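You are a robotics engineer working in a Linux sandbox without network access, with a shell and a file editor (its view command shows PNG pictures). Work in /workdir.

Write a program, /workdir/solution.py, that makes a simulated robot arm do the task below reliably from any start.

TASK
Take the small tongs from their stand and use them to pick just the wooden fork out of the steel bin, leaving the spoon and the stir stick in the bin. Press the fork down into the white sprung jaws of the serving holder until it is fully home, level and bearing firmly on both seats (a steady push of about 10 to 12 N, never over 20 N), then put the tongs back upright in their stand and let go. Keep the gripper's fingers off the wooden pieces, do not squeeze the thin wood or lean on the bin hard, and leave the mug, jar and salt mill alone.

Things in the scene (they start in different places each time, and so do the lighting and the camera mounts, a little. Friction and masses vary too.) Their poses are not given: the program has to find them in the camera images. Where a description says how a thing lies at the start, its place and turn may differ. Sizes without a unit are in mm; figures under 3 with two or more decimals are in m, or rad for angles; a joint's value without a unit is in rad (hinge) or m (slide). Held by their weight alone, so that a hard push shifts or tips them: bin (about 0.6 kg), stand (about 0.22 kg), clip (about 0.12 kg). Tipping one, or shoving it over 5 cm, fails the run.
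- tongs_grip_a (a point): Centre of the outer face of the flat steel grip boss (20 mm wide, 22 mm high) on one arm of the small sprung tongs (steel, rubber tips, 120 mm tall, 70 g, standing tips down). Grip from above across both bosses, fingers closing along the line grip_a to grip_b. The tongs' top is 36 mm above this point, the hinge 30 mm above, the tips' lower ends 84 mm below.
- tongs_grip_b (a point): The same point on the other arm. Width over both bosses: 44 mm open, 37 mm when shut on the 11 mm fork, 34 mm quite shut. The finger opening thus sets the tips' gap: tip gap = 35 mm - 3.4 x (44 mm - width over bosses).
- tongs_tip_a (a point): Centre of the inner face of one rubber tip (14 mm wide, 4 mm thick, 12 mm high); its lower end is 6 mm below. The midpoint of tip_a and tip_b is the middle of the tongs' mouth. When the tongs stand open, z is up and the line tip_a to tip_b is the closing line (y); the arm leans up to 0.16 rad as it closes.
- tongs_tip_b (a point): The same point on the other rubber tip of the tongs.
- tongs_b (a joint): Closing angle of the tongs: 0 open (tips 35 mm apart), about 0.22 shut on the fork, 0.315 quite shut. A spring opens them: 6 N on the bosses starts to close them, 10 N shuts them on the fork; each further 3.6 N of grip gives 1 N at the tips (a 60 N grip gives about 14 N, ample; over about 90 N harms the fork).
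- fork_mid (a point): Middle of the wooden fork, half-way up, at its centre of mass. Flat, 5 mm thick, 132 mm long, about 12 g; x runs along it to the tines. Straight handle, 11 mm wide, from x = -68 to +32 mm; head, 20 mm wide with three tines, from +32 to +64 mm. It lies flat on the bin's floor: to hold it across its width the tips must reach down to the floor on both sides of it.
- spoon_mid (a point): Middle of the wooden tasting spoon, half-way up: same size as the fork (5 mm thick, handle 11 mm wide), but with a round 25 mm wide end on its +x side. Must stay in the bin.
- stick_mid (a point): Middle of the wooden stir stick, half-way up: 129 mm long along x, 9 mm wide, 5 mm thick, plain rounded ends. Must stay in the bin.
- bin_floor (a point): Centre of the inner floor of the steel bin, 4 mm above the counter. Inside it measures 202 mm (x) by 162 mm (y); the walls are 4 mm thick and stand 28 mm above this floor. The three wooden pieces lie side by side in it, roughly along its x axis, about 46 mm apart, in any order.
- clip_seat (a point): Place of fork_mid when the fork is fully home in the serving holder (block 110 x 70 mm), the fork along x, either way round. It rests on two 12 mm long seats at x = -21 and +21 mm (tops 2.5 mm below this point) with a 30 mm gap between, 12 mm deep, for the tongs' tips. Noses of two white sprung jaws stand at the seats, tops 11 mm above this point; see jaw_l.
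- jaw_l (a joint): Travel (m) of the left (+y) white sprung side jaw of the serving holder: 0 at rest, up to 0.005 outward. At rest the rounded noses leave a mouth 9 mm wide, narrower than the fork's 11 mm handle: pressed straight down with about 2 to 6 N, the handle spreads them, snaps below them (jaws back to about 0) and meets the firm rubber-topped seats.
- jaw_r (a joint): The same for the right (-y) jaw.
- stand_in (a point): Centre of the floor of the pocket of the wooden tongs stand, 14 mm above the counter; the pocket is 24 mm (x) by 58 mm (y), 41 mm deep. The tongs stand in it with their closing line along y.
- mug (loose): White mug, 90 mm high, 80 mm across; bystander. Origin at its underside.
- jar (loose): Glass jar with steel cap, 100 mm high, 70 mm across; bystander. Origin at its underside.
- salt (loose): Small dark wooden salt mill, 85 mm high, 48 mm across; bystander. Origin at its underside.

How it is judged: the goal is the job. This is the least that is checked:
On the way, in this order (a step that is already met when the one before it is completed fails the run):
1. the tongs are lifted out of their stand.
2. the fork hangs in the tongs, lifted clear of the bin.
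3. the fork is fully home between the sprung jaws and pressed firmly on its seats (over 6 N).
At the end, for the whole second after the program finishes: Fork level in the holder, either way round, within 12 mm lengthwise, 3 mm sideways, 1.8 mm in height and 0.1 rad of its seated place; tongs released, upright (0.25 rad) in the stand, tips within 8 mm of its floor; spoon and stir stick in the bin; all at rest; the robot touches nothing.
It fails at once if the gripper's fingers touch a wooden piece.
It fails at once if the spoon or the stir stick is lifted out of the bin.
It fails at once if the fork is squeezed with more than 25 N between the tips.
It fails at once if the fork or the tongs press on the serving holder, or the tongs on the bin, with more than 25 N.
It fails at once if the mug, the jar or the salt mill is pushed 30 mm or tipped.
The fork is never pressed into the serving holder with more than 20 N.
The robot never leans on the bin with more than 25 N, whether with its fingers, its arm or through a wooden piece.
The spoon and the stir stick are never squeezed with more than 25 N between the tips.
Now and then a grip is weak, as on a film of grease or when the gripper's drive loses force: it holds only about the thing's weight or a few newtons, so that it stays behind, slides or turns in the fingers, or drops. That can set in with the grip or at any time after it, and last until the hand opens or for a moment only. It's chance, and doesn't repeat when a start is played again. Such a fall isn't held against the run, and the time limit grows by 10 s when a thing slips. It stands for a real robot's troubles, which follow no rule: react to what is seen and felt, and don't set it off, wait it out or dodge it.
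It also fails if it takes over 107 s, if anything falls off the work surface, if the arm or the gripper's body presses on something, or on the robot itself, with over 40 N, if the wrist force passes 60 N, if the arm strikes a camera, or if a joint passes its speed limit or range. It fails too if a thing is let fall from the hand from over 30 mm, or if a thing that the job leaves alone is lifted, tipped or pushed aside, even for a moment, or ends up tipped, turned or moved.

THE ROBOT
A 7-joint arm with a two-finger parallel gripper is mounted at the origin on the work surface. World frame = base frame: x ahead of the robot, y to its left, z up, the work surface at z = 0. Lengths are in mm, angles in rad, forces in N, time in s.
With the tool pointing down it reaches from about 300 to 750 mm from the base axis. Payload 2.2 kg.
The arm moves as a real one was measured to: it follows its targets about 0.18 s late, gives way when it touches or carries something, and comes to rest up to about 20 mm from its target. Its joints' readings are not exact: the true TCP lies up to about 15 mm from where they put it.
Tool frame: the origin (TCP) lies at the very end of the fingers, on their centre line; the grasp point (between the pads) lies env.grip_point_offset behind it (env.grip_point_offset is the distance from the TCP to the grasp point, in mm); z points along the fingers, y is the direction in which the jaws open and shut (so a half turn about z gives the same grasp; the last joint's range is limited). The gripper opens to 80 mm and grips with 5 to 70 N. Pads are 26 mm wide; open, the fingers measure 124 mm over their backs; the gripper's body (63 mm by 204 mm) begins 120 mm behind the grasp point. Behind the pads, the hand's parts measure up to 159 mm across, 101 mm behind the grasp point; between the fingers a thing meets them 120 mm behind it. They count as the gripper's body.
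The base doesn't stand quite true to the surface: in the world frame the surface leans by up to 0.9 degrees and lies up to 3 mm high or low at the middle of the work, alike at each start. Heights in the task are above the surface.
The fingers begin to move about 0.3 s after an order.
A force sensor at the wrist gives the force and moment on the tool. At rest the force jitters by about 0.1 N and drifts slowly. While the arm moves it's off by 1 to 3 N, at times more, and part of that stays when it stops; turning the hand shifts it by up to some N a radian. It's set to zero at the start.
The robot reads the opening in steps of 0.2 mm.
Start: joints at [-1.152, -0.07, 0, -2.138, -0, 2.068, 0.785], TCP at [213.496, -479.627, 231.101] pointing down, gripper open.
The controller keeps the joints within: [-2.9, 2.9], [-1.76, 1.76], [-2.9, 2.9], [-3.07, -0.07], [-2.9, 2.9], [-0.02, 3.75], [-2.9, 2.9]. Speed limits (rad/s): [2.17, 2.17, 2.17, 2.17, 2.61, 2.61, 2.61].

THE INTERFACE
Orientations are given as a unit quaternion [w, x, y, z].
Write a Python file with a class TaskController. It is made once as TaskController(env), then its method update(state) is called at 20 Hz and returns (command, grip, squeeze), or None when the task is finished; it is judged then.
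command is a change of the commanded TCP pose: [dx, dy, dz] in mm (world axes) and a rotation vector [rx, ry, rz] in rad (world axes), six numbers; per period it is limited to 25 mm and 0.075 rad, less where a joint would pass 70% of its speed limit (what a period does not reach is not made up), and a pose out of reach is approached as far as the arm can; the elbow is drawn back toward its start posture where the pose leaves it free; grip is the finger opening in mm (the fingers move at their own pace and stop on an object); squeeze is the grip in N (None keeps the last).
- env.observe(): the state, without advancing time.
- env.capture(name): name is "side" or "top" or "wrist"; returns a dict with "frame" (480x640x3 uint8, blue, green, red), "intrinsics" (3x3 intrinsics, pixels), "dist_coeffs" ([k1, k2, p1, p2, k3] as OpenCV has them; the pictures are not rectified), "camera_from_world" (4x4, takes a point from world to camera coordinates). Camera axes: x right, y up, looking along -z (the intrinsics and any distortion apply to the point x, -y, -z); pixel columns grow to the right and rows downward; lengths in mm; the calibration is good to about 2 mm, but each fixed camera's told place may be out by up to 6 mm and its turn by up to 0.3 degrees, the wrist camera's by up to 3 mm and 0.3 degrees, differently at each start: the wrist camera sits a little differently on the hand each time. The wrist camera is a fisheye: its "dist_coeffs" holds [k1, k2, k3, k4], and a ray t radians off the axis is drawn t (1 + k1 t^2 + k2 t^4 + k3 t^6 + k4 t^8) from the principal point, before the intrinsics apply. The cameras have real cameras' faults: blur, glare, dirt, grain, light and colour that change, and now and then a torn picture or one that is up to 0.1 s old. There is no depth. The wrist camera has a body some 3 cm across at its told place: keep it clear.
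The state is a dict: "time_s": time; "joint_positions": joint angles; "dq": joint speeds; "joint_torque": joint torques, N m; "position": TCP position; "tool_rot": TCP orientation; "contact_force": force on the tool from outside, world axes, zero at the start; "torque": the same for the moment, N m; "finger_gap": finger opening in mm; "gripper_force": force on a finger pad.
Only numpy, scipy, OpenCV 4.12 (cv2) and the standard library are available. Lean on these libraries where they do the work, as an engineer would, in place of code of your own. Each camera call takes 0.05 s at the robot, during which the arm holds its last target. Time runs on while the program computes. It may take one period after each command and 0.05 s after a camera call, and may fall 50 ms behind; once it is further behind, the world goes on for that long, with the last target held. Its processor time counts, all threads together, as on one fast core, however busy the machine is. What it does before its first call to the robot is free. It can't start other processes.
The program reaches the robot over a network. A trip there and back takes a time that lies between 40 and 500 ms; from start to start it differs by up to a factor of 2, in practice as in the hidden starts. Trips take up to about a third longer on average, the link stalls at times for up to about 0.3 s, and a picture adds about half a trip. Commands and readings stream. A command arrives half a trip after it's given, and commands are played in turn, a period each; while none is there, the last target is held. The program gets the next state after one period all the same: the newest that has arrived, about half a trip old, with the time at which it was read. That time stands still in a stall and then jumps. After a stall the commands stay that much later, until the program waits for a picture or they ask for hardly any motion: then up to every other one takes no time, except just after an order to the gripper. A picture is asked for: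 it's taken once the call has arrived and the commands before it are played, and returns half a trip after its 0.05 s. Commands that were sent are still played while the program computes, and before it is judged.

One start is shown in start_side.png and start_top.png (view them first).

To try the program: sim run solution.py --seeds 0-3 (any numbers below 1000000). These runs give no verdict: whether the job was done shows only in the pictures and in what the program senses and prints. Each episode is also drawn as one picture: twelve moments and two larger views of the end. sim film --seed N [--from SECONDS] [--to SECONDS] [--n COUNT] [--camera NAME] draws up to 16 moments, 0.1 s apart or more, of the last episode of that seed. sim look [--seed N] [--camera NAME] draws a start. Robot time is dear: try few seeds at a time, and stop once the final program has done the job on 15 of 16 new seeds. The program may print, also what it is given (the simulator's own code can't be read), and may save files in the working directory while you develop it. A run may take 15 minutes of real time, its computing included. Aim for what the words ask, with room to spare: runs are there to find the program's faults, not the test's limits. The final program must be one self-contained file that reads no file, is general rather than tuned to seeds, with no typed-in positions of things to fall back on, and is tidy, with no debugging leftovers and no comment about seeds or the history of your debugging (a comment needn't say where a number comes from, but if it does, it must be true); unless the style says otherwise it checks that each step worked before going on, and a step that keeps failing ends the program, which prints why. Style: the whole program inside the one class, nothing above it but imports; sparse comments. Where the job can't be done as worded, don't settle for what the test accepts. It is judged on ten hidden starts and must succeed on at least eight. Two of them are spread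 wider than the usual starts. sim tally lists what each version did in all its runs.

View /workdir/start_side.png

View /workdir/start_top.png

```bash
cd /workdir; ls -la; sim --help; sim run --help; sim look --help; sim film --help; nproc; python3 -V
```

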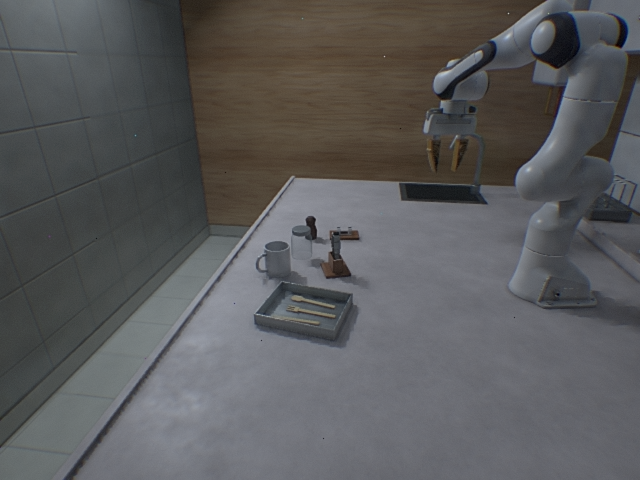

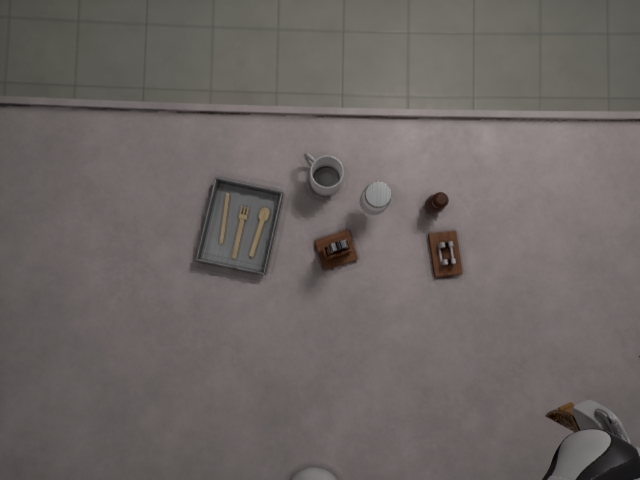

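```text
total 644
drwxr-xr-x  3 agent agent   4096 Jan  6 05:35 .
drwxr-xr-x 23 root  root    4096 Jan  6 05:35 ..
drwxr-xr-x  2 agent agent   4096 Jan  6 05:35 pics
-rw-r--r--  1 agent agent 375948 Jan  1  1970 start_side.png
-rw-r--r--  1 agent agent 269910 Jan  1  1970 start_top.png
usage: sim [-h] {run,look,film,tally} ...

positional arguments:
  {run,look,film,tally}

options:
  -h, --help            show this help message and exit
usage: sim run [-h] [--seeds SEEDS] [--film] program

positional arguments:
  program

options:
  -h, --help     show this help message and exit
  --seeds SEEDS
  --film
usage: sim look [-h] [--seed SEED] [--camera CAMERA]

options:
  -h, --help       show this help message and exit
  --seed SEED
  --camera CAMERA
usage: sim film [-h] [--seed SEED] [--from START] [--to STOP] [--n N]
                [--camera CAMERA]

options:
  -h, --help       show this help message and exit
  --seed SEED
  --from START
  --to STOP
  --n N
  --camera CAMERA
4
Python 3.13.15
```

```bash
cd /workdir; for s in 0 1 2 3 4 5 6 7 8 9 10 11; do sim look --seed $s --camera top; done; sim look --seed 0 --camera wrist; sim look --seed 0; ls -la pics; sim tally; python3 -c "import cv2,scipy,numpy;print(cv2.__version__,scipy.__version__,numpy.__version__)"; pip list 2>/dev/null
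```

```text
picture: /workdir/pics/look_1.png
picture: /workdir/pics/look_2.png
picture: /workdir/pics/look_3.png
picture: /workdir/pics/look_4.png
picture: /workdir/pics/look_5.png
picture: /workdir/pics/look_6.png
picture: /workdir/pics/look_7.png
picture: /workdir/pics/look_8.png
picture: /workdir/pics/look_9.png
picture: /workdir/pics/look_10.png
picture: /workdir/pics/look_11.png
picture: /workdir/pics/look_12.png
picture: /workdir/pics/look_13.png
picture: /workdir/pics/look_14.png
total 4488
drwxr-xr-x 2 agent agent   4096 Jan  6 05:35 .
drwxr-xr-x 3 agent agent   4096 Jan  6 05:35 ..
-rw-r--r-- 1 agent agent 283116 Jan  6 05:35 look_1.png
-rw-r--r-- 1 agent agent 439533 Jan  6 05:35 look_10.png
-rw-r--r-- 1 agent agent 331682 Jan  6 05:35 look_11.png
-rw-r--r-- 1 agent agent 250215 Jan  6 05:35 look_12.png
-rw-r--r-- 1 agent agent 263817 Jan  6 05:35 look_13.png
-rw-r--r-- 1 agent agent 360366 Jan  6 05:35 look_14.png
-rw-r--r-- 1 agent agent 278449 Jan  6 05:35 look_2.png
-rw-r--r-- 1 agent agent 419340 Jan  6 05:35 look_3.png
-rw-r--r-- 1 agent agent 331255 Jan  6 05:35 look_4.png
-rw-r--r-- 1 agent agent 277788 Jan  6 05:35 look_5.png
-rw-r--r-- 1 agent agent 279334 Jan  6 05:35 look_6.png
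-rw-r--r-- 1 agent agent 496468 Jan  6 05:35 look_7.png
-rw-r--r-- 1 agent agent 277716 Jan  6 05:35 look_8.png
-rw-r--r-- 1 agent agent 272710 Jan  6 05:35 look_9.png
no runs yet
4.12.0 1.16.1 2.3.5
```

```bash
cd /workdir; python3 -c "
import cv2,numpy as np
ims=[cv2.imread(f'pics/look_{i}.png') for i in range(1,13)]
print(ims[0].shape)
cv2.imwrite('m.png',np.vstack([np.hstack(ims[i*3:i*3+3]) for i in range(4)]))"
```

View /workdir/m.png

View /workdir/pics/look_13.png

```text
(480, 640, 3)
```

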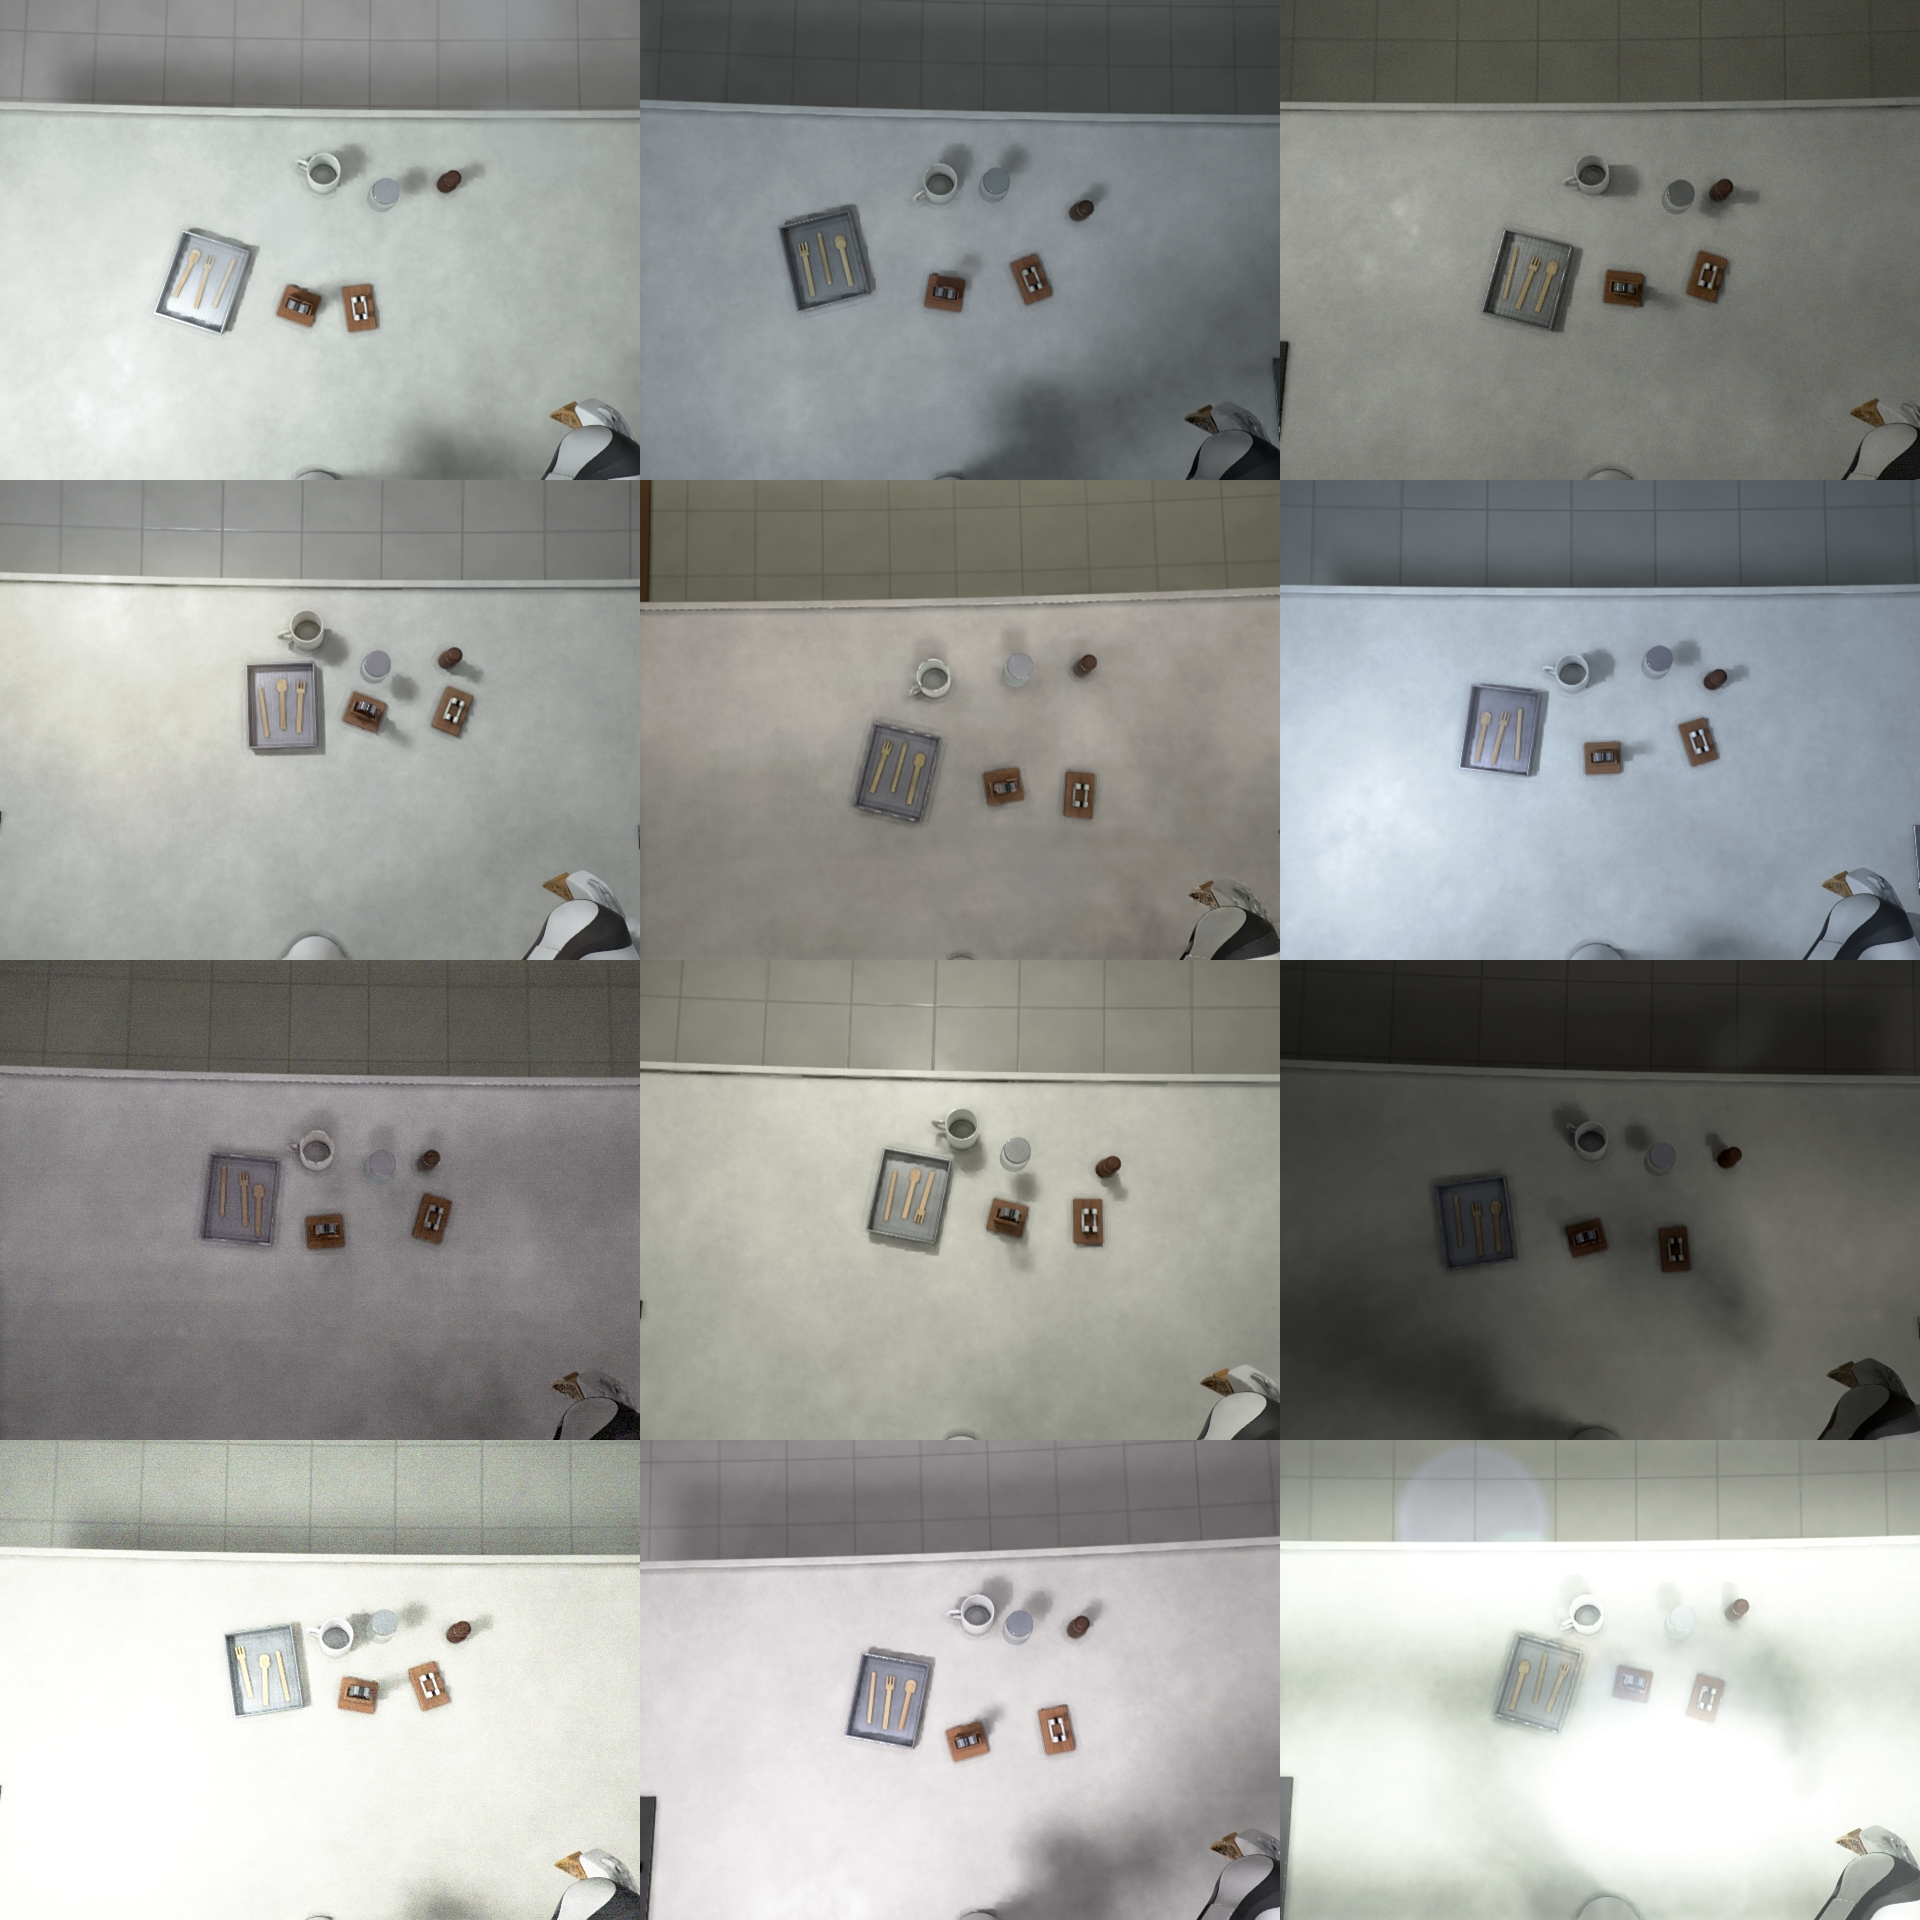

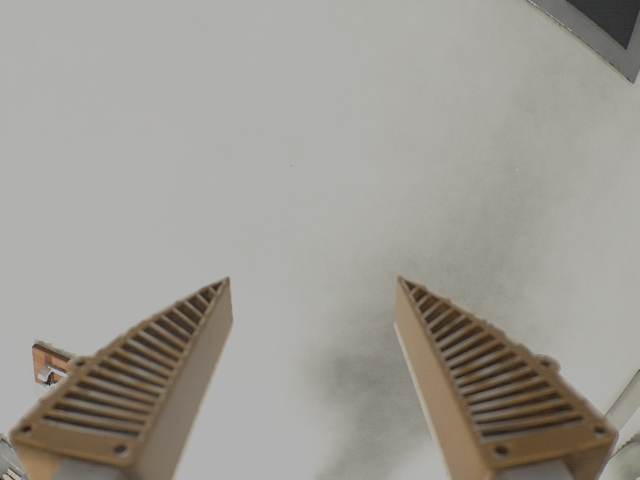

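```bash
mkdir -p /workdir/dev /workdir/data; cd /workdir; cat > dev/probe0.py <<'E'
import numpy as np, pickle, time, os
class TaskController:
    def __init__(s, env):
        s.env=env
    def update(s, st):
        np.set_printoptions(precision=4,suppress=True,linewidth=150)
        print(st, s.env.grip_point_offset, [a for a in dir(s.env) if not a.startswith('_')])
        d={'st':st}
        for n in ('top','side','wrist'):
            c=s.env.capture(n); d[n]=c
            print(n,{k:v for k,v in c.items() if k!='frame'}, s.env.observe()['time_s'])
            print(np.linalg.inv(c['camera_from_world']))
        pickle.dump(d,open('data/p0_%d.pkl'%int(time.time()*1000),'wb'))
        return None
E
sim run dev/probe0.py --seeds 0-1; ls data
```

```text
seed 0: ran (2.22 s)
  peaks (forces smoothed over 0.04 s; joint_speed as a share of its limit): {'wrist_N': 0.06, 'joint_speed': 0.0}
  printed:
    {'time_s': 0.0, 'joint_positions': array([-1.152 , -0.071 ,  0.    , -2.142 ,  0.    ,  2.0679,  0.785 ]), 'dq': array([-0.0014, -0.0013, -0.001 , -0.0013,  0.0003,  0.0018,  0.0007]), 'joint_torque': array([ -0.3269, -28.2206,  -0.3627,  23.0506,   0.5601,   2.502 ,   0.0795]), 'position': array([ 212.862 , -478.1983,  229.7293]), 'tool_rot': array([-0.0008,  0.8386, -0.5447, -0.0013]), 'contact_force': array([0., 0., 0.]), 'torque': array([-0.0036, -0.0024, -0.0055]), 'gripper_force': 0.0, 'finger_gap': 80.595} 18.9 ['PlanningError', 'capture', 'grip_point_offset', 'observe']
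    top {'intrinsics': array([[500.2,   0. , 316.6],
           [  0. , 500.2, 238.5],
           [  0. ,   0. ,   1. ]]), 'dist_coeffs': array([0.069, 0.   , 0.   , 0.   , 0.   ]), 'camera_from_world': array([[    0.011 ,    -0.9999,     0.003 ,    -0.6395],
           [    0.9921,     0.0113,     0.1247,  -612.5436],
           [   -0.1248,     0.0016,     0.9922, -1176.1755],
           [    0.    ,     0.    ,     0.    ,     1.    ]])} 0.225
    [[   0.011     0.9921   -0.1248  460.9715]
     [  -0.9999    0.0113    0.0016    8.1765]
     [   0.003     0.1247    0.9922 1243.3975]
     [   0.        0.        0.        1.    ]]
    side {'intrinsics': array([[390.7 ,   0.  , 324.14],
           [  0.  , 390.15, 242.49],
           [  0.  ,   0.  ,   1.  ]]), 'dist_coeffs': array([-0.0551,  0.0623, -0.0006,  0.0009, -0.0206]), 'camera_from_world': array([[   -0.9887,    -0.1491,    -0.0169,   604.116 ],
           [    0.0508,    -0.4383,     0.8974,  -113.133 ],
           [   -0.1412,     0.8864,     0.4409, -1118.369 ],
           [    0.    ,     0.    ,     0.    ,     1.    ]])} 0.5417
    [[  -0.9887    0.0508   -0.1412  445.1524]
     [  -0.1491   -0.4383    0.8864 1031.7534]
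     [  -0.0169    0.8974    0.4409  604.8378]
     [   0.        0.        0.        1.    ]]
    wrist {'intrinsics': array([[419.3,   0. , 319.5],
           [  0. , 419. , 239.5],
           [  0. ,   0. ,   1. ]]), 'dist_coeffs': array([-0.012,  0.   ,  0.   ,  0.   ]), 'camera_from_world': array([[  -0.9137,   -0.4063,    0.0003,   -2.7467],
           [   0.3903,   -0.8779,   -0.2776, -465.9831],
           [   0.113 ,   -0.2536,    0.9607, -565.6623],
           [   0.    ,    0.    ,    0.    ,    1.    ]])} 0.8417
    [[  -0.9137    0.3903    0.113   243.287 ]
     [  -0.4063   -0.8779   -0.2536 -553.6051]
     [   0.0003   -0.2776    0.9607  414.0706]
     [   0.        0.        0.        1.    ]]
seed 1: ran (2.13 s)
  peaks (forces smoothed over 0.04 s; joint_speed as a share of its limit): {'wrist_N': 0.06, 'joint_speed': 0.0}
  printed:
    {'time_s': 0.0, 'joint_positions': array([-1.152 , -0.071 ,  0.    , -2.142 ,  0.    ,  2.0679,  0.785 ]), 'dq': array([-0.0012, -0.0009,  0.0012, -0.0003,  0.0004,  0.0009,  0.001 ]), 'joint_torque': array([ -0.3214, -28.1797,  -0.3431,  23.0992,   0.5965,   2.5176,   0.0789]), 'position': array([ 212.862 , -478.1998,  229.7262]), 'tool_rot': array([-0.0008,  0.8386, -0.5447, -0.0013]), 'contact_force': array([0., 0., 0.]), 'torque': array([ 0.0054, -0.0124,  0.0037]), 'gripper_force': 0.0, 'finger_gap': 80.595} 18.9 ['PlanningError', 'capture', 'grip_point_offset', 'observe']
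    top {'intrinsics': array([[500.2,   0. , 316.6],
           [  0. , 500.2, 238.5],
           [  0. ,   0. ,   1. ]]), 'dist_coeffs': array([0.069, 0.   , 0.   , 0.   , 0.   ]), 'camera_from_world': array([[    0.0139,    -0.9995,     0.0291,   -13.2256],
           [    0.9916,     0.0175,     0.1281,  -614.1606],
           [   -0.1285,     0.027 ,     0.9913, -1156.1706],
           [    0.    ,     0.    ,     0.    ,     1.    ]])} 0.1917
    [[   0.0139    0.9916   -0.1285  460.568 ]
     [  -0.9995    0.0175    0.027    28.7949]
     [   0.0291    0.1281    0.9913 1225.2129]
     [   0.        0.        0.        1.    ]]
    side {'intrinsics': array([[390.7 ,   0.  , 324.14],
           [  0.  , 390.15, 242.49],
           [  0.  ,   0.  ,   1.  ]]), 'dist_coeffs': array([-0.0551,  0.0623, -0.0006,  0.0009, -0.0206]), 'camera_from_world': array([[   -0.9928,    -0.1187,    -0.015 ,   589.5527],
           [    0.0379,    -0.4307,     0.9017,  -115.9946],
           [   -0.1135,     0.8946,     0.4321, -1128.0019],
           [    0.    ,     0.    ,     0.    ,     1.    ]])} 0.4667
    [[  -0.9928    0.0379   -0.1135  461.6837]
     [  -0.1187   -0.4307    0.8946 1029.1754]
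     [  -0.015     0.9017    0.4321  600.884 ]
     [   0.        0.        0.        1.    ]]
    wrist {'intrinsics': array([[419.3,   0. , 319.5],
           [  0. , 419. , 239.5],
           [  0. ,   0. ,   1. ]]), 'dist_coeffs': array([-0.012,  0.   ,  0.   ,  0.   ]), 'camera_from_world': array([[  -0.9137,   -0.4063,    0.0003,   -2.7442],
           [   0.3903,   -0.8779,   -0.2776, -465.9824],
           [   0.113 ,   -0.2536,    0.9607, -565.6647],
           [   0.    ,    0.    ,    0.    ,    1.    ]])} 0.75
    [[  -0.9137    0.3903    0.113   243.2888]
     [  -0.4063   -0.8779   -0.2536 -553.6045]
     [   0.0003   -0.2776    0.9607  414.0727]
     [   0.        0.        0.        1.    ]]
2 run
p0_1799213767622.pkl
p0_1799213767744.pkl
```

```bash
cd /workdir; cat > dev/base.py <<'E'
import numpy as np, cv2, pickle, time
from scipy.spatial.transform import Rotation as Rot
class TaskController:
    def __init__(s, env):
        s.env=env; s.gen=s.run(); s.grip=80.; s.sq=20.; s.log=[]; s.pics=[]; s.cp=None
    def update(s, st):
        s.st=st
        if s.cp is None:
            s.cp=st['position'].copy(); s.cR=s.R()
        try: c=next(s.gen)
        except StopIteration:
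            pickle.dump((s.log,s.pics),open('data/%s.pkl'%s.NAME,'wb')); return None
        s.cp=s.cp+c[:3]; s.cR=Rot.from_rotvec(c[3:])*s.cR
        s.log.append((st,s.cp.copy(),s.cR.as_rotvec(),s.grip))
        return c,s.grip,s.sq
    def R(s): return Rot.from_quat(s.st['tool_rot'],scalar_first=True)
    def down(s,yaw): return Rot.from_euler('z',yaw)*Rot.from_euler('x',np.pi)
    def wait(s,t):
        for _ in range(int(round(t*20))): yield np.zeros(6)
    def line(s,dp,dr=np.zeros(3),v=250):
        dp=np.array(dp,float);dr=np.array(dr,float)
        T=max(1.57*np.linalg.norm(dp)/v,1.57*np.linalg.norm(dr)/1.0,(np.linalg.norm(dp)/200)**.5,0.2); n=int(np.ceil(T*20))
        for w in np.diff(.5-.5*np.cos(np.linspace(0,np.pi,n+1))): yield np.r_[dp,dr]*w
    def go(s,p,yaw,it=1):
        R=s.down(yaw)
        yield from s.line(p-s.st['position'],(R*s.R().inv()).as_rotvec()); yield from s.wait(.7)
        for i in range(it):
            yield from s.line(p-s.st['position'],(R*s.R().inv()).as_rotvec()); yield from s.wait(.7)
    def snap(s,tag,n='wrist'):
        c=s.env.capture(n); c['tag']=tag; c['st']=s.env.observe(); s.pics.append(c); return c
E
python3 - <<'E'
import pickle,glob,numpy as np,cv2
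d=pickle.load(open(sorted(glob.glob('/workdir/data/p0*'))[0],'rb'));c=d['top']
T=np.linalg.inv(c['camera_from_world'])
def bp(u,v,z):
    x,y=cv2.undistortPoints(np.array([[[u,v]]],float),c['intrinsics'],c['dist_coeffs'])[0,0]
    r=T[:3,:3]@[x,-y,-1];return T[:3,3]+r*(z-T[2,3])/r[2]
print(bp(299,304,110),bp(360,307,25),bp(204,281,6))
cv2.imwrite('/workdir/m.png',cv2.resize(c['frame'][210:350,140:400],None,fx=5,fy=5,interpolation=cv2.INTER_CUBIC))
E
```

View /workdir/m.png

```text
[458.77015096  35.20334409 110.        ] [ 453.64978701 -109.54449194   25.        ] [510.73988268 265.20454639   6.        ]
```

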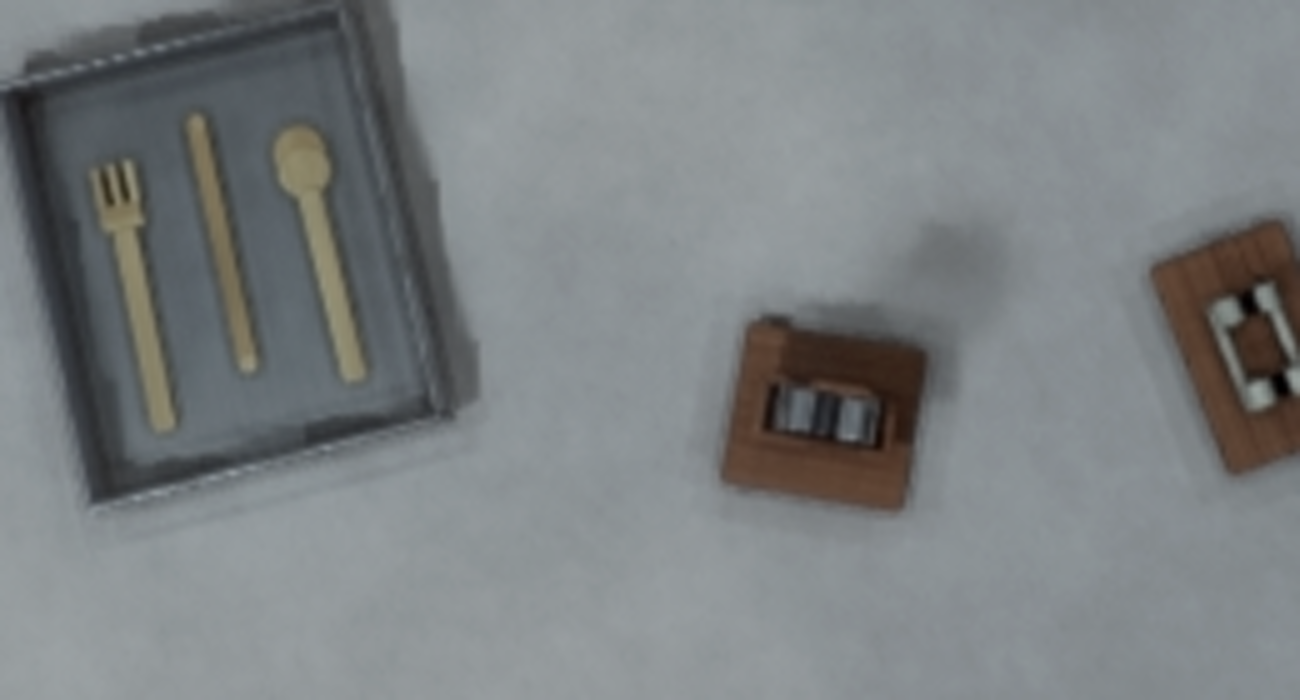

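```bash
cd /workdir; python3 - <<'E'
import pickle,glob,numpy as np,cv2
d=pickle.load(open(sorted(glob.glob('/workdir/data/p0*'))[0],'rb'));c=d['top']
T=np.linalg.inv(c['camera_from_world']);print(T[:3,3])
def bp(u,v,z):
    x,y=cv2.undistortPoints(np.array([[[u,v]]],float),c['intrinsics'],c['dist_coeffs'])[0,0]
    r=T[:3,:3]@[x,-y,-1];return T[:3,3]+r*(z-T[2,3])/r[2]
P=[bp(305,292,125),bp(391,279,25),bp(187,260,6),bp(167,269,6)]
print(P)
open('dev/e1.py','w').write(open('dev/base.py').read()+f'''
    NAME='e1'
    def run(s):
        S,H,B,F=[np.array(p) for p in {[[float(p[0]),float(p[1]),0.] for p in P]}]
        Z=np.array([0,0,1.])
        s.snap('top','top')
        yield from s.go(H+Z*200,0.3,0); s.snap('H200')
        yield from s.go(H+Z*100,0.3); s.snap('H100')
        yield from s.go(H+Z*70,0.3,0); s.snap('H70')
        yield from s.go(H+Z*70+[-50,0,0],0.3,0); s.snap('H70b')
        yield from s.go(H+Z*70+[40,-40,0],-1.0,0); s.snap('H70c')
        yield from s.go(H+Z*180,0,0)
        yield from s.go(S+Z*220,-.1); s.snap('S220')
        yield from s.go(S+Z*160,-.1); s.snap('S160')
        yield from s.go(S+Z*160+[0,-40,0],-1.4,0); s.snap('S160c')
        yield from s.go(S+Z*160+[60,0,0],-.1,0); s.snap('S160d')
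        yield from s.go(S+Z*100+[70,0,0],-.1,0); s.snap('S100d')
        yield from s.go(S+Z*160+[60,0,0],-.1,0)
        yield from s.go(B+Z*160,.2,0); s.snap('B160')
        yield from s.go(F+Z*100,.2); s.snap('F100')
        for g in (60,44,37,20,0):
            s.grip=g; yield from s.wait(1); s.snap('g%d'%g)
        for ax in range(3):
            for sg in (1,-1):
                for k in range(30): yield np.eye(6)[ax]*sg*.3
                yield from s.wait(.5)
''')
E
sim run dev/e1.py --seeds 1
```

```text
[ 460.5679903    28.7949044  1225.21288044]
[array([484.91118561,  22.50887506, 125.        ]), array([ 521.31407901, -183.98562356,   25.        ]), array([560.76887604, 307.9666081 ,   6.        ]), array([538.40062857, 354.17956332,   6.        ])]
seed 1: ran (54.8 s)
  peaks (forces smoothed over 0.04 s; joint_speed as a share of its limit): {'wrist_N': 1.34, 'joint_speed': 0.37}
seed 1 drawn, picture: /workdir/pics/film_3_1.png
1 run
```

```bash
cd /workdir; cat > dev/u.py <<'E'
import pickle,numpy as np,cv2
from scipy.spatial.transform import Rotation as Rot
np.set_printoptions(precision=2,suppress=True,linewidth=170)
def mont(ims,n,f='/workdir/m.png'):
    ims=list(ims)
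    while len(ims)%n: ims.append(np.zeros_like(ims[0]))
    cv2.imwrite(f,np.vstack([np.hstack(ims[i:i+n]) for i in range(0,len(ims),n)]))
def plot(series,f='/workdir/p.png',W=1600,H=220):
    out=[]
    for name,t,Y in series:
        Y=np.array(Y,float).reshape(len(t),-1);t=np.array(t);im=np.full((H,W,3),255,np.uint8)
        lo,hi=Y.min(),Y.max()+1e-6
        X=lambda t_:60+(t_-t[0])/(t[-1]-t[0])*(W-70)
        for v in np.linspace(lo,hi,5):
            y=int(H-15-(v-lo)/(hi-lo)*(H-30));cv2.line(im,(60,y),(W,y),(220,)*3);cv2.putText(im,'%.1f'%v,(0,y+4),0,.4,(0,0,0))
        step=max(1,int((t[-1]-t[0])/30))
        for v in range(int(t[0])+1,int(t[-1])+1,step):
            cv2.line(im,(int(X(v)),0),(int(X(v)),H-12),(230,)*3);cv2.putText(im,str(v),(int(X(v))-6,H-2),0,.35,(0,0,0))
        for k in range(Y.shape[1]):
            cv2.polylines(im,[np.int32(np.c_[X(t),H-15-(Y[:,k]-lo)/(hi-lo)*(H-30)]*8)],0,[(0,0,255),(0,160,0),(255,0,0),(0,0,0),(255,0,255),(200,200,0),(0,140,255)][k],1,cv2.LINE_AA,3)
        cv2.putText(im,name,(70,12),0,.5,(0,0,0));out.append(im)
    cv2.imwrite(f,np.vstack(out))
E
cd dev; python3 - <<'E'
from u import *
log,pics=pickle.load(open('../data/e1.pkl','rb'))
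ims=[]
for c in pics[1:]:
    im=c['frame'].copy();cv2.putText(im,c['tag'],(5,20),0,.7,(0,0,255),2);ims.append(im);print(c['tag'],c['st']['time_s'],c['st']['position'],c['st']['finger_gap'])
mont(ims[:12],3)
t=[l[0]['time_s'] for l in log]
P=np.array([l[0]['position'] for l in log]);C=np.array([l[1] for l in log])
E=[(Rot.from_quat(l[0]['tool_rot'],scalar_first=True)*Rot.from_rotvec(l[2]).inv()).as_rotvec()*57.3 for l in log]
n=-250
plot([('pos',t,P),('err',t,np.clip(P-C,-20,20)),('rerr',t,np.clip(E,-3,3)),('F',t,[l[0]['contact_force'] for l in log]),('gap',t,[(l[0]['finger_gap'],l[3]) for l in log]),('small',t[n:],np.c_[P[n:]-P[n],C[n:]-C[n]])])
E
```

View /workdir/m.png

View /workdir/p.png

```text
H200 3.9167 [ 515.27 -178.83  197.52] 79.998
H100 6.5083 [ 525.53 -187.49  100.24] 79.998
H70 7.9083 [ 516.09 -184.43   73.74] 79.998
H70b 9.3917 [ 475.08 -185.52   66.59] 79.998
H70c 12.4417 [ 555.01 -223.84   72.42] 79.998
S220 17.9583 [482.61  22.41 220.69] 79.998
S160 20.475 [481.53  24.78 162.32] 79.998
S160c 23.5167 [483.84 -12.57 157.85] 79.998
S160d 26.575 [548.86  18.02 159.44] 79.998
S100d 28.1333 [552.15  24.69  99.47] 79.998
B160 32.2417 [554.68 304.1  158.76] 79.998
F100 34.7917 [540.96 353.44 100.71] 79.998
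g60 36.0583 [541.82 352.26 100.57] 60.098000000000006
g44 37.3583 [542.15 351.8  100.5 ] 43.979000000000006
g37 38.6667 [542.14 351.82 100.47] 37.014
g20 40.0417 [542.13 351.83 100.45] 20.099000000000004
g0 41.3167 [542.12 351.84 100.44] 0.398
```

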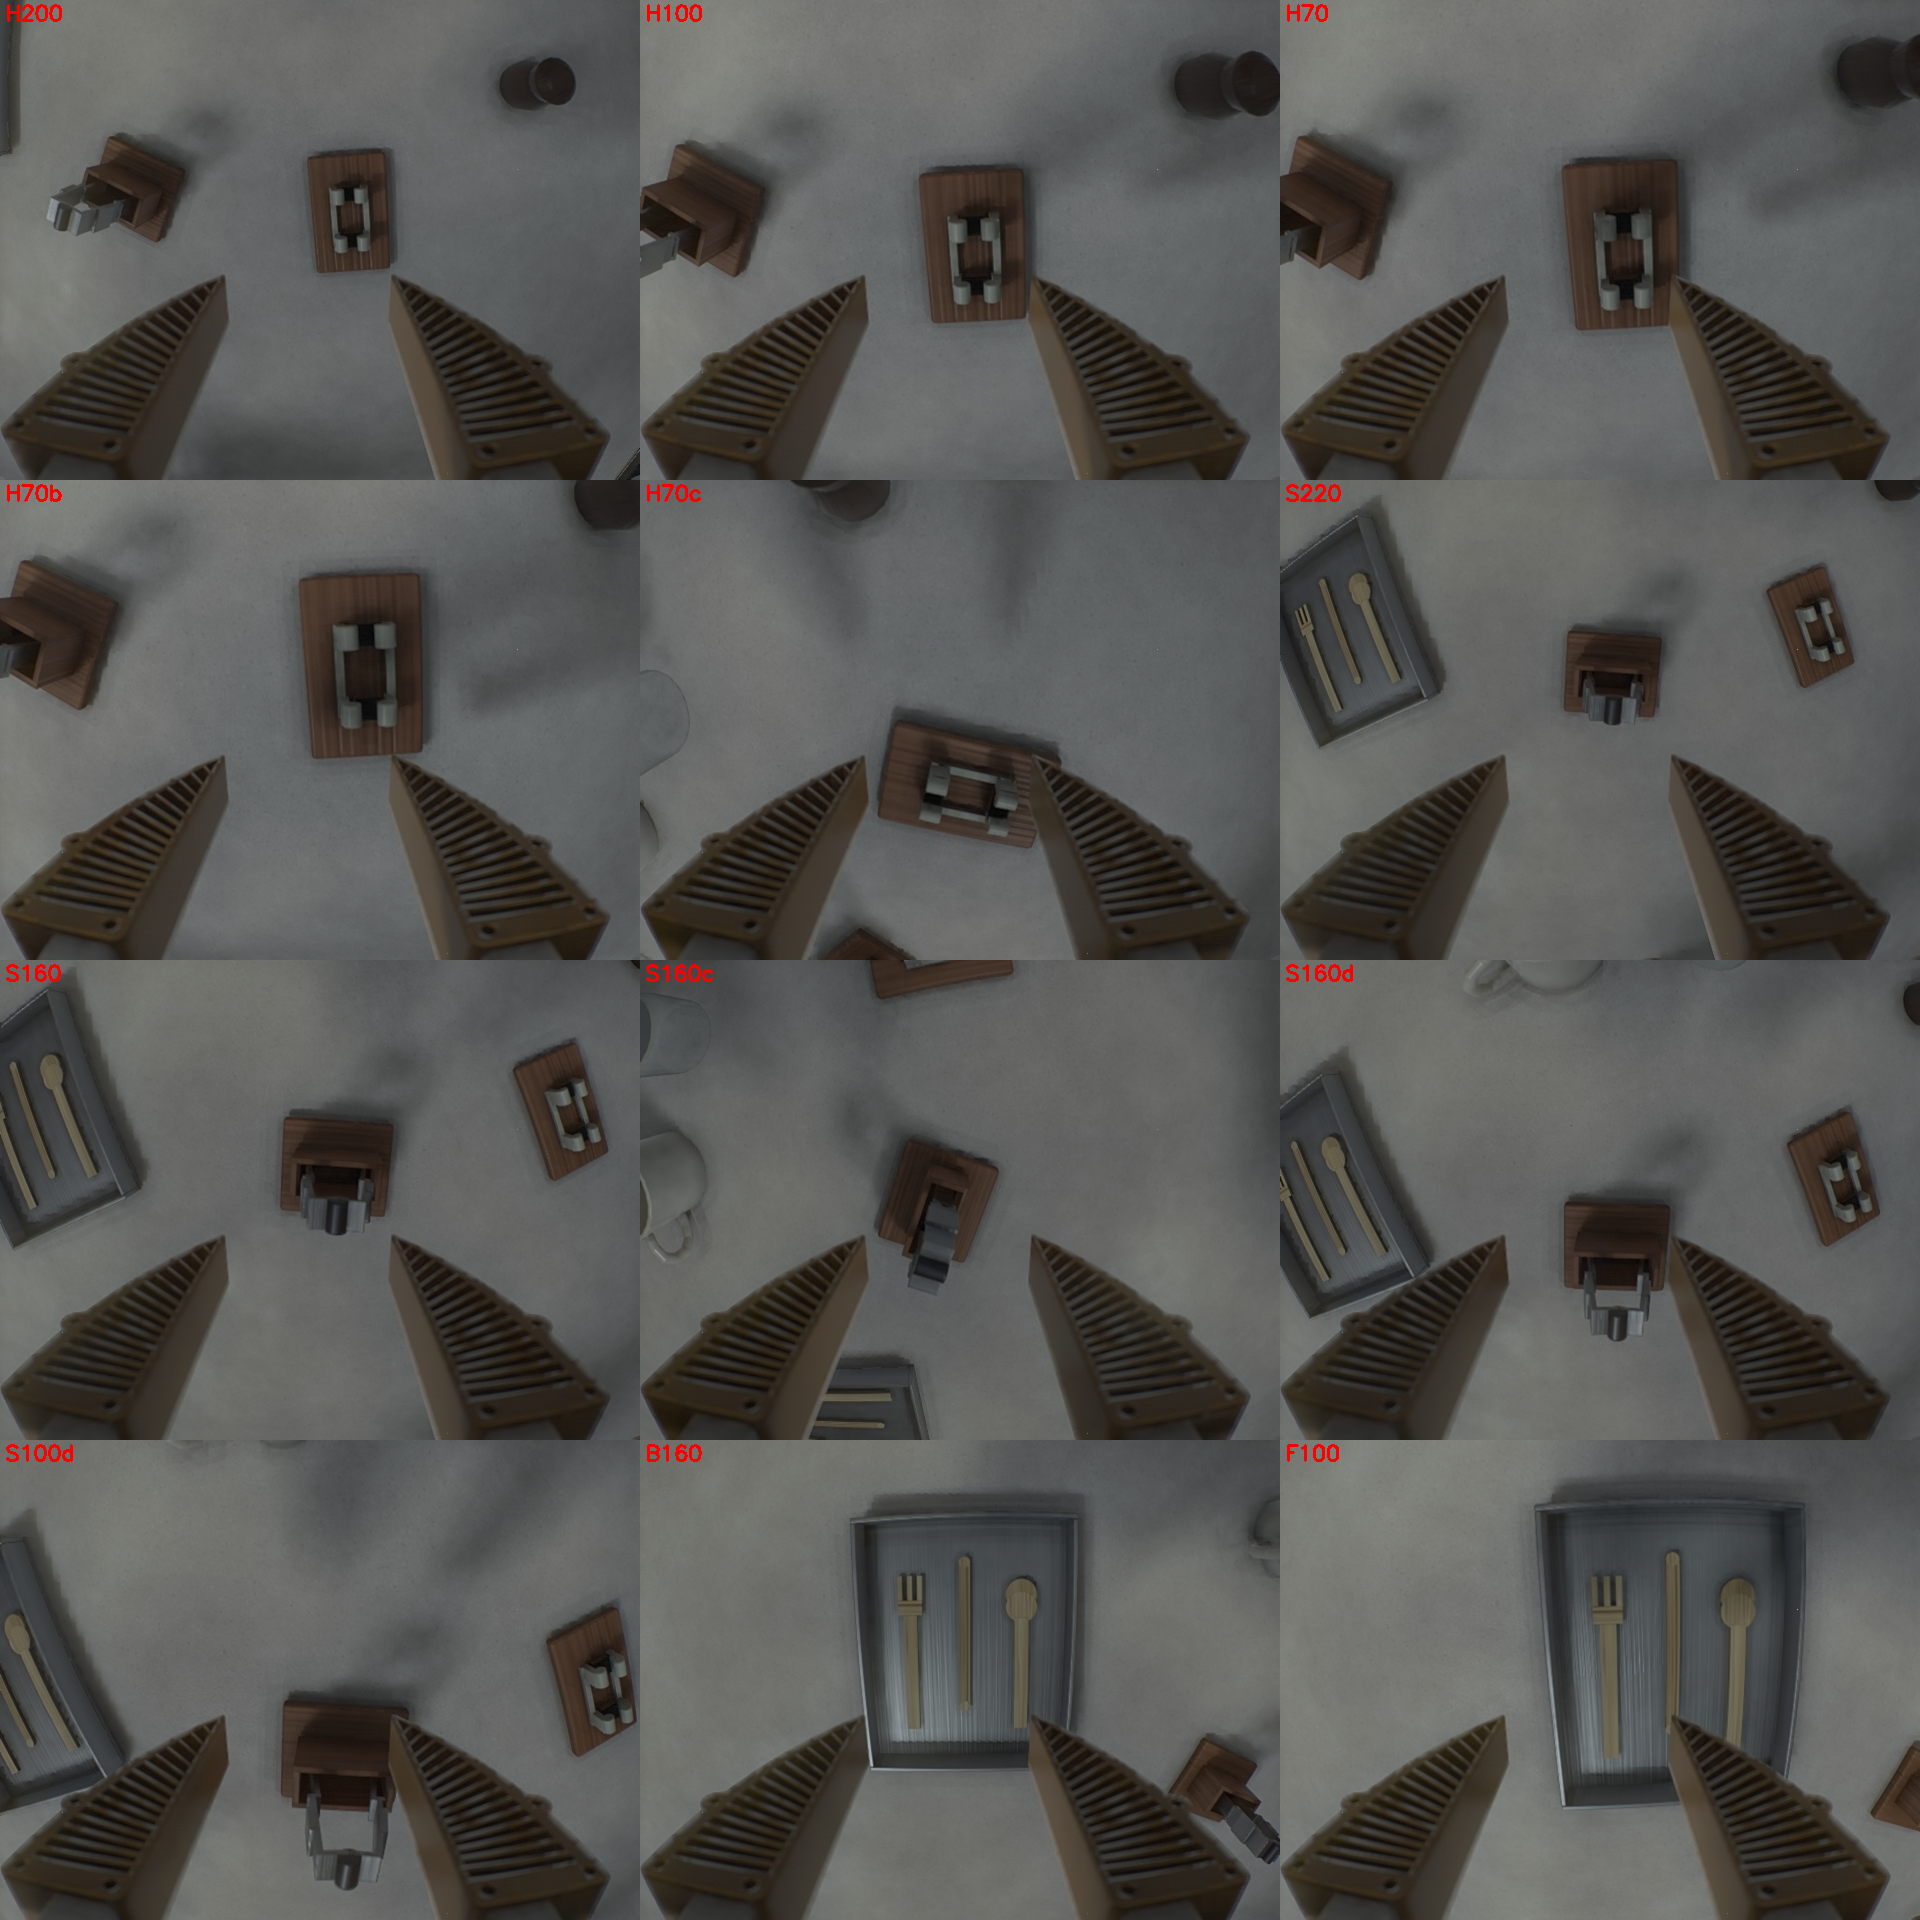

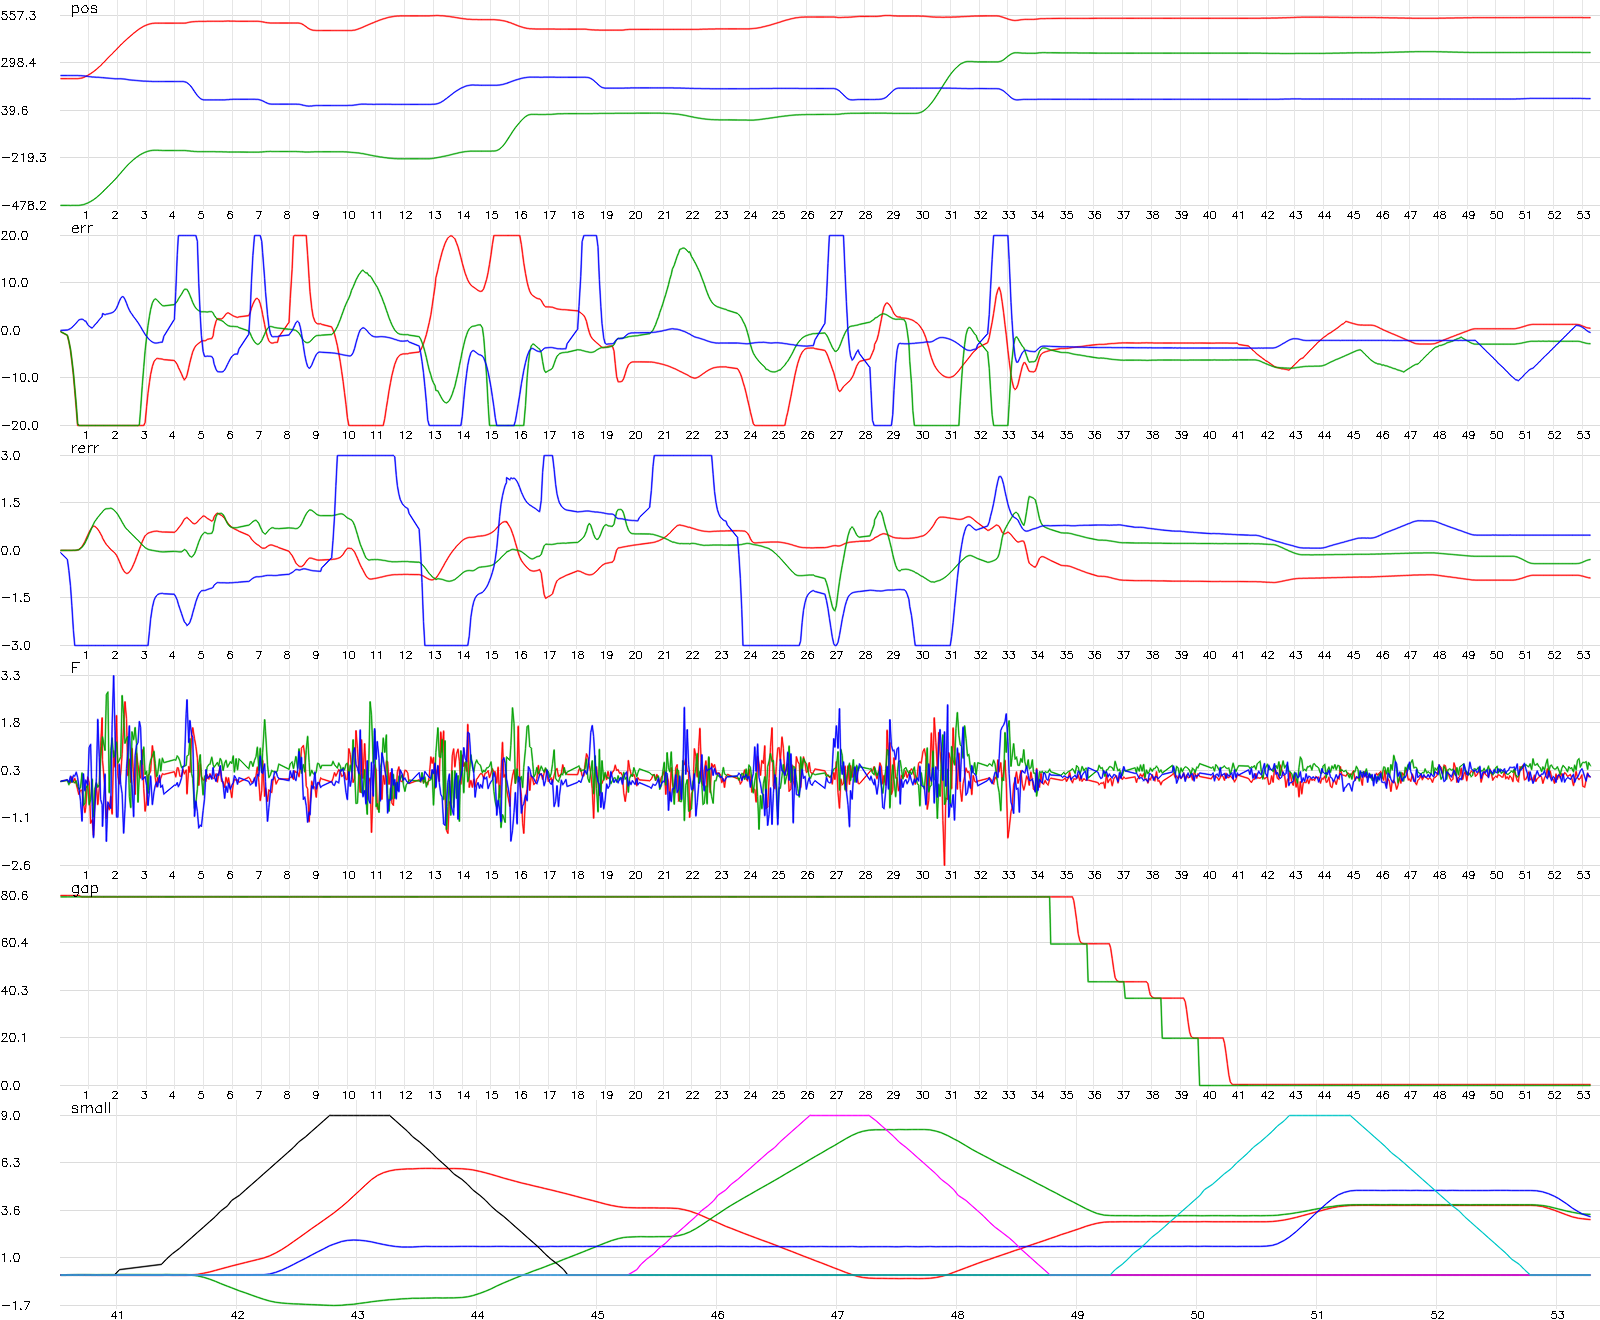

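```bash
cd /workdir/dev; cat >> u.py <<'E'
DH=[(0,333,0),(0,0,-np.pi/2),(0,316,np.pi/2),(82.5,0,np.pi/2),(-82.5,384,-np.pi/2),(0,0,np.pi/2),(88,0,np.pi/2)]
def fk(q,L=0):
    T=np.eye(4);ax=[];o=[]
    for (a,d,al),t in zip(DH,q):
        ca,sa,ct,st=np.cos(al),np.sin(al),np.cos(t),np.sin(t)
        T=T@np.array([[ct,-st,0,a],[st*ca,ct*ca,-sa,-d*sa],[st*sa,ct*sa,ca,d*ca],[0,0,0,1]]);ax.append(T[:3,2]);o.append(T[:3,3])
    p=T[:3,3]+T[:3,2]*L
    J=np.r_[np.cross(ax,p-np.array(o)).T,np.array(ax).T]
    return p,T[:3,:3],J
E
python3 - <<'E'
from u import *
log,pics=pickle.load(open('../data/e1.pkl','rb'))
for i in (0,100,400,800):
    st=log[i][0];p,R,J=fk(st['joint_positions']);print(R.T@(st['position']-p),(Rot.from_matrix(R).inv()*Rot.from_quat(st['tool_rot'],scalar_first=True)).as_rotvec()*57.3,st['joint_positions'])
for c in pics[1:6]:
    st=c['st'];T=np.eye(4);T[:3,:3]=Rot.from_quat(st['tool_rot'],scalar_first=True).as_matrix();T[:3,3]=st['position']
    M=np.linalg.inv(T)@np.linalg.inv(c['camera_from_world']);print(M[:3,3],Rot.from_matrix(M[:3,:3]).as_euler('xyz')*57.3)
print(np.diff([l[0]['time_s'] for l in log])[:200])
E
```

```text
[ -0.   -0.  312.3] [  0.    -0.   -44.98] [-1.15 -0.07  0.   -2.14  0.    2.07  0.78]
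[ -0.   -0.  312.3] [  0.     0.   -44.98] [-0.46  0.21  0.13 -2.16 -0.04  2.35  0.17]
[ -0.    0.  312.3] [  0.    -0.   -44.98] [-0.05 -0.11  0.04 -2.38  0.01  2.27  1.95]
[ -0.   -0.  312.3] [  0.    -0.   -44.98] [ 0.58  0.44  0.01 -1.8  -0.04  2.23  1.2 ]
[  80.62    2.97 -184.63] [164.08   0.01  90.04]
[  80.7     2.85 -184.65] [164.09  -0.01  90.03]
[  80.69    2.87 -184.63] [164.09  -0.01  90.03]
[  80.75    2.8  -184.61] [164.07   0.02  90.03]
[  80.69    2.83 -184.59] [164.07   0.02  90.01]
[0.24 0.05 0.06 0.05 0.05 0.05 0.05 0.05 0.04 0.06 0.05 0.05 0.05 0.03 0.07 0.05 0.05 0.06 0.04 0.04 0.06 0.05 0.05 0.05 0.05 0.02 0.08 0.05 0.05 0.05 0.05 0.05 0.05
 0.05 0.05 0.05 0.05 0.05 0.05 0.05 0.05 0.05 0.05 0.05 0.05 0.04 0.06 0.05 0.05 0.05 0.05 0.04 0.06 0.05 0.05 0.05 0.05 0.05 0.04 0.06 0.06 0.04 0.05 0.03 0.07 0.04
 0.06 0.05 0.37 0.05 0.05 0.04 0.05 0.06 0.05 0.05 0.06 0.03 0.06 0.04 0.06 0.04 0.06 0.05 0.05 0.05 0.05 0.04 0.06 0.05 0.05 0.04 0.06 0.04 0.06 0.05 0.03 0.07 0.05
 0.04 0.06 0.04 0.06 0.05 0.05 0.05 0.03 0.07 0.05 0.05 0.04 0.06 0.05 0.05 0.34 0.05 0.04 0.05 0.06 0.05 0.05 0.05 0.05 0.05 0.03 0.07 0.03 0.07 0.05 0.05 0.05 0.04
 0.06 0.05 0.05 0.04 0.36 0.04 0.07 0.05 0.04 0.04 0.06 0.05 0.04 0.04 0.07 0.05 0.05 0.05 0.05 0.03 0.06 0.05 0.06 0.05 0.04 0.06 0.05 0.04 0.34 0.05 0.05 0.05 0.05
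 0.05 0.05 0.05 0.05 0.05 0.05 0.05 0.05 0.05 0.04 0.06 0.05 0.05 0.05 0.05 0.05 0.04 0.05 0.06 0.05 0.04 0.06 0.04 0.05 0.06 0.05 0.05 0.04 0.06 0.05 0.05 0.05 0.05
 0.06 0.04]
```

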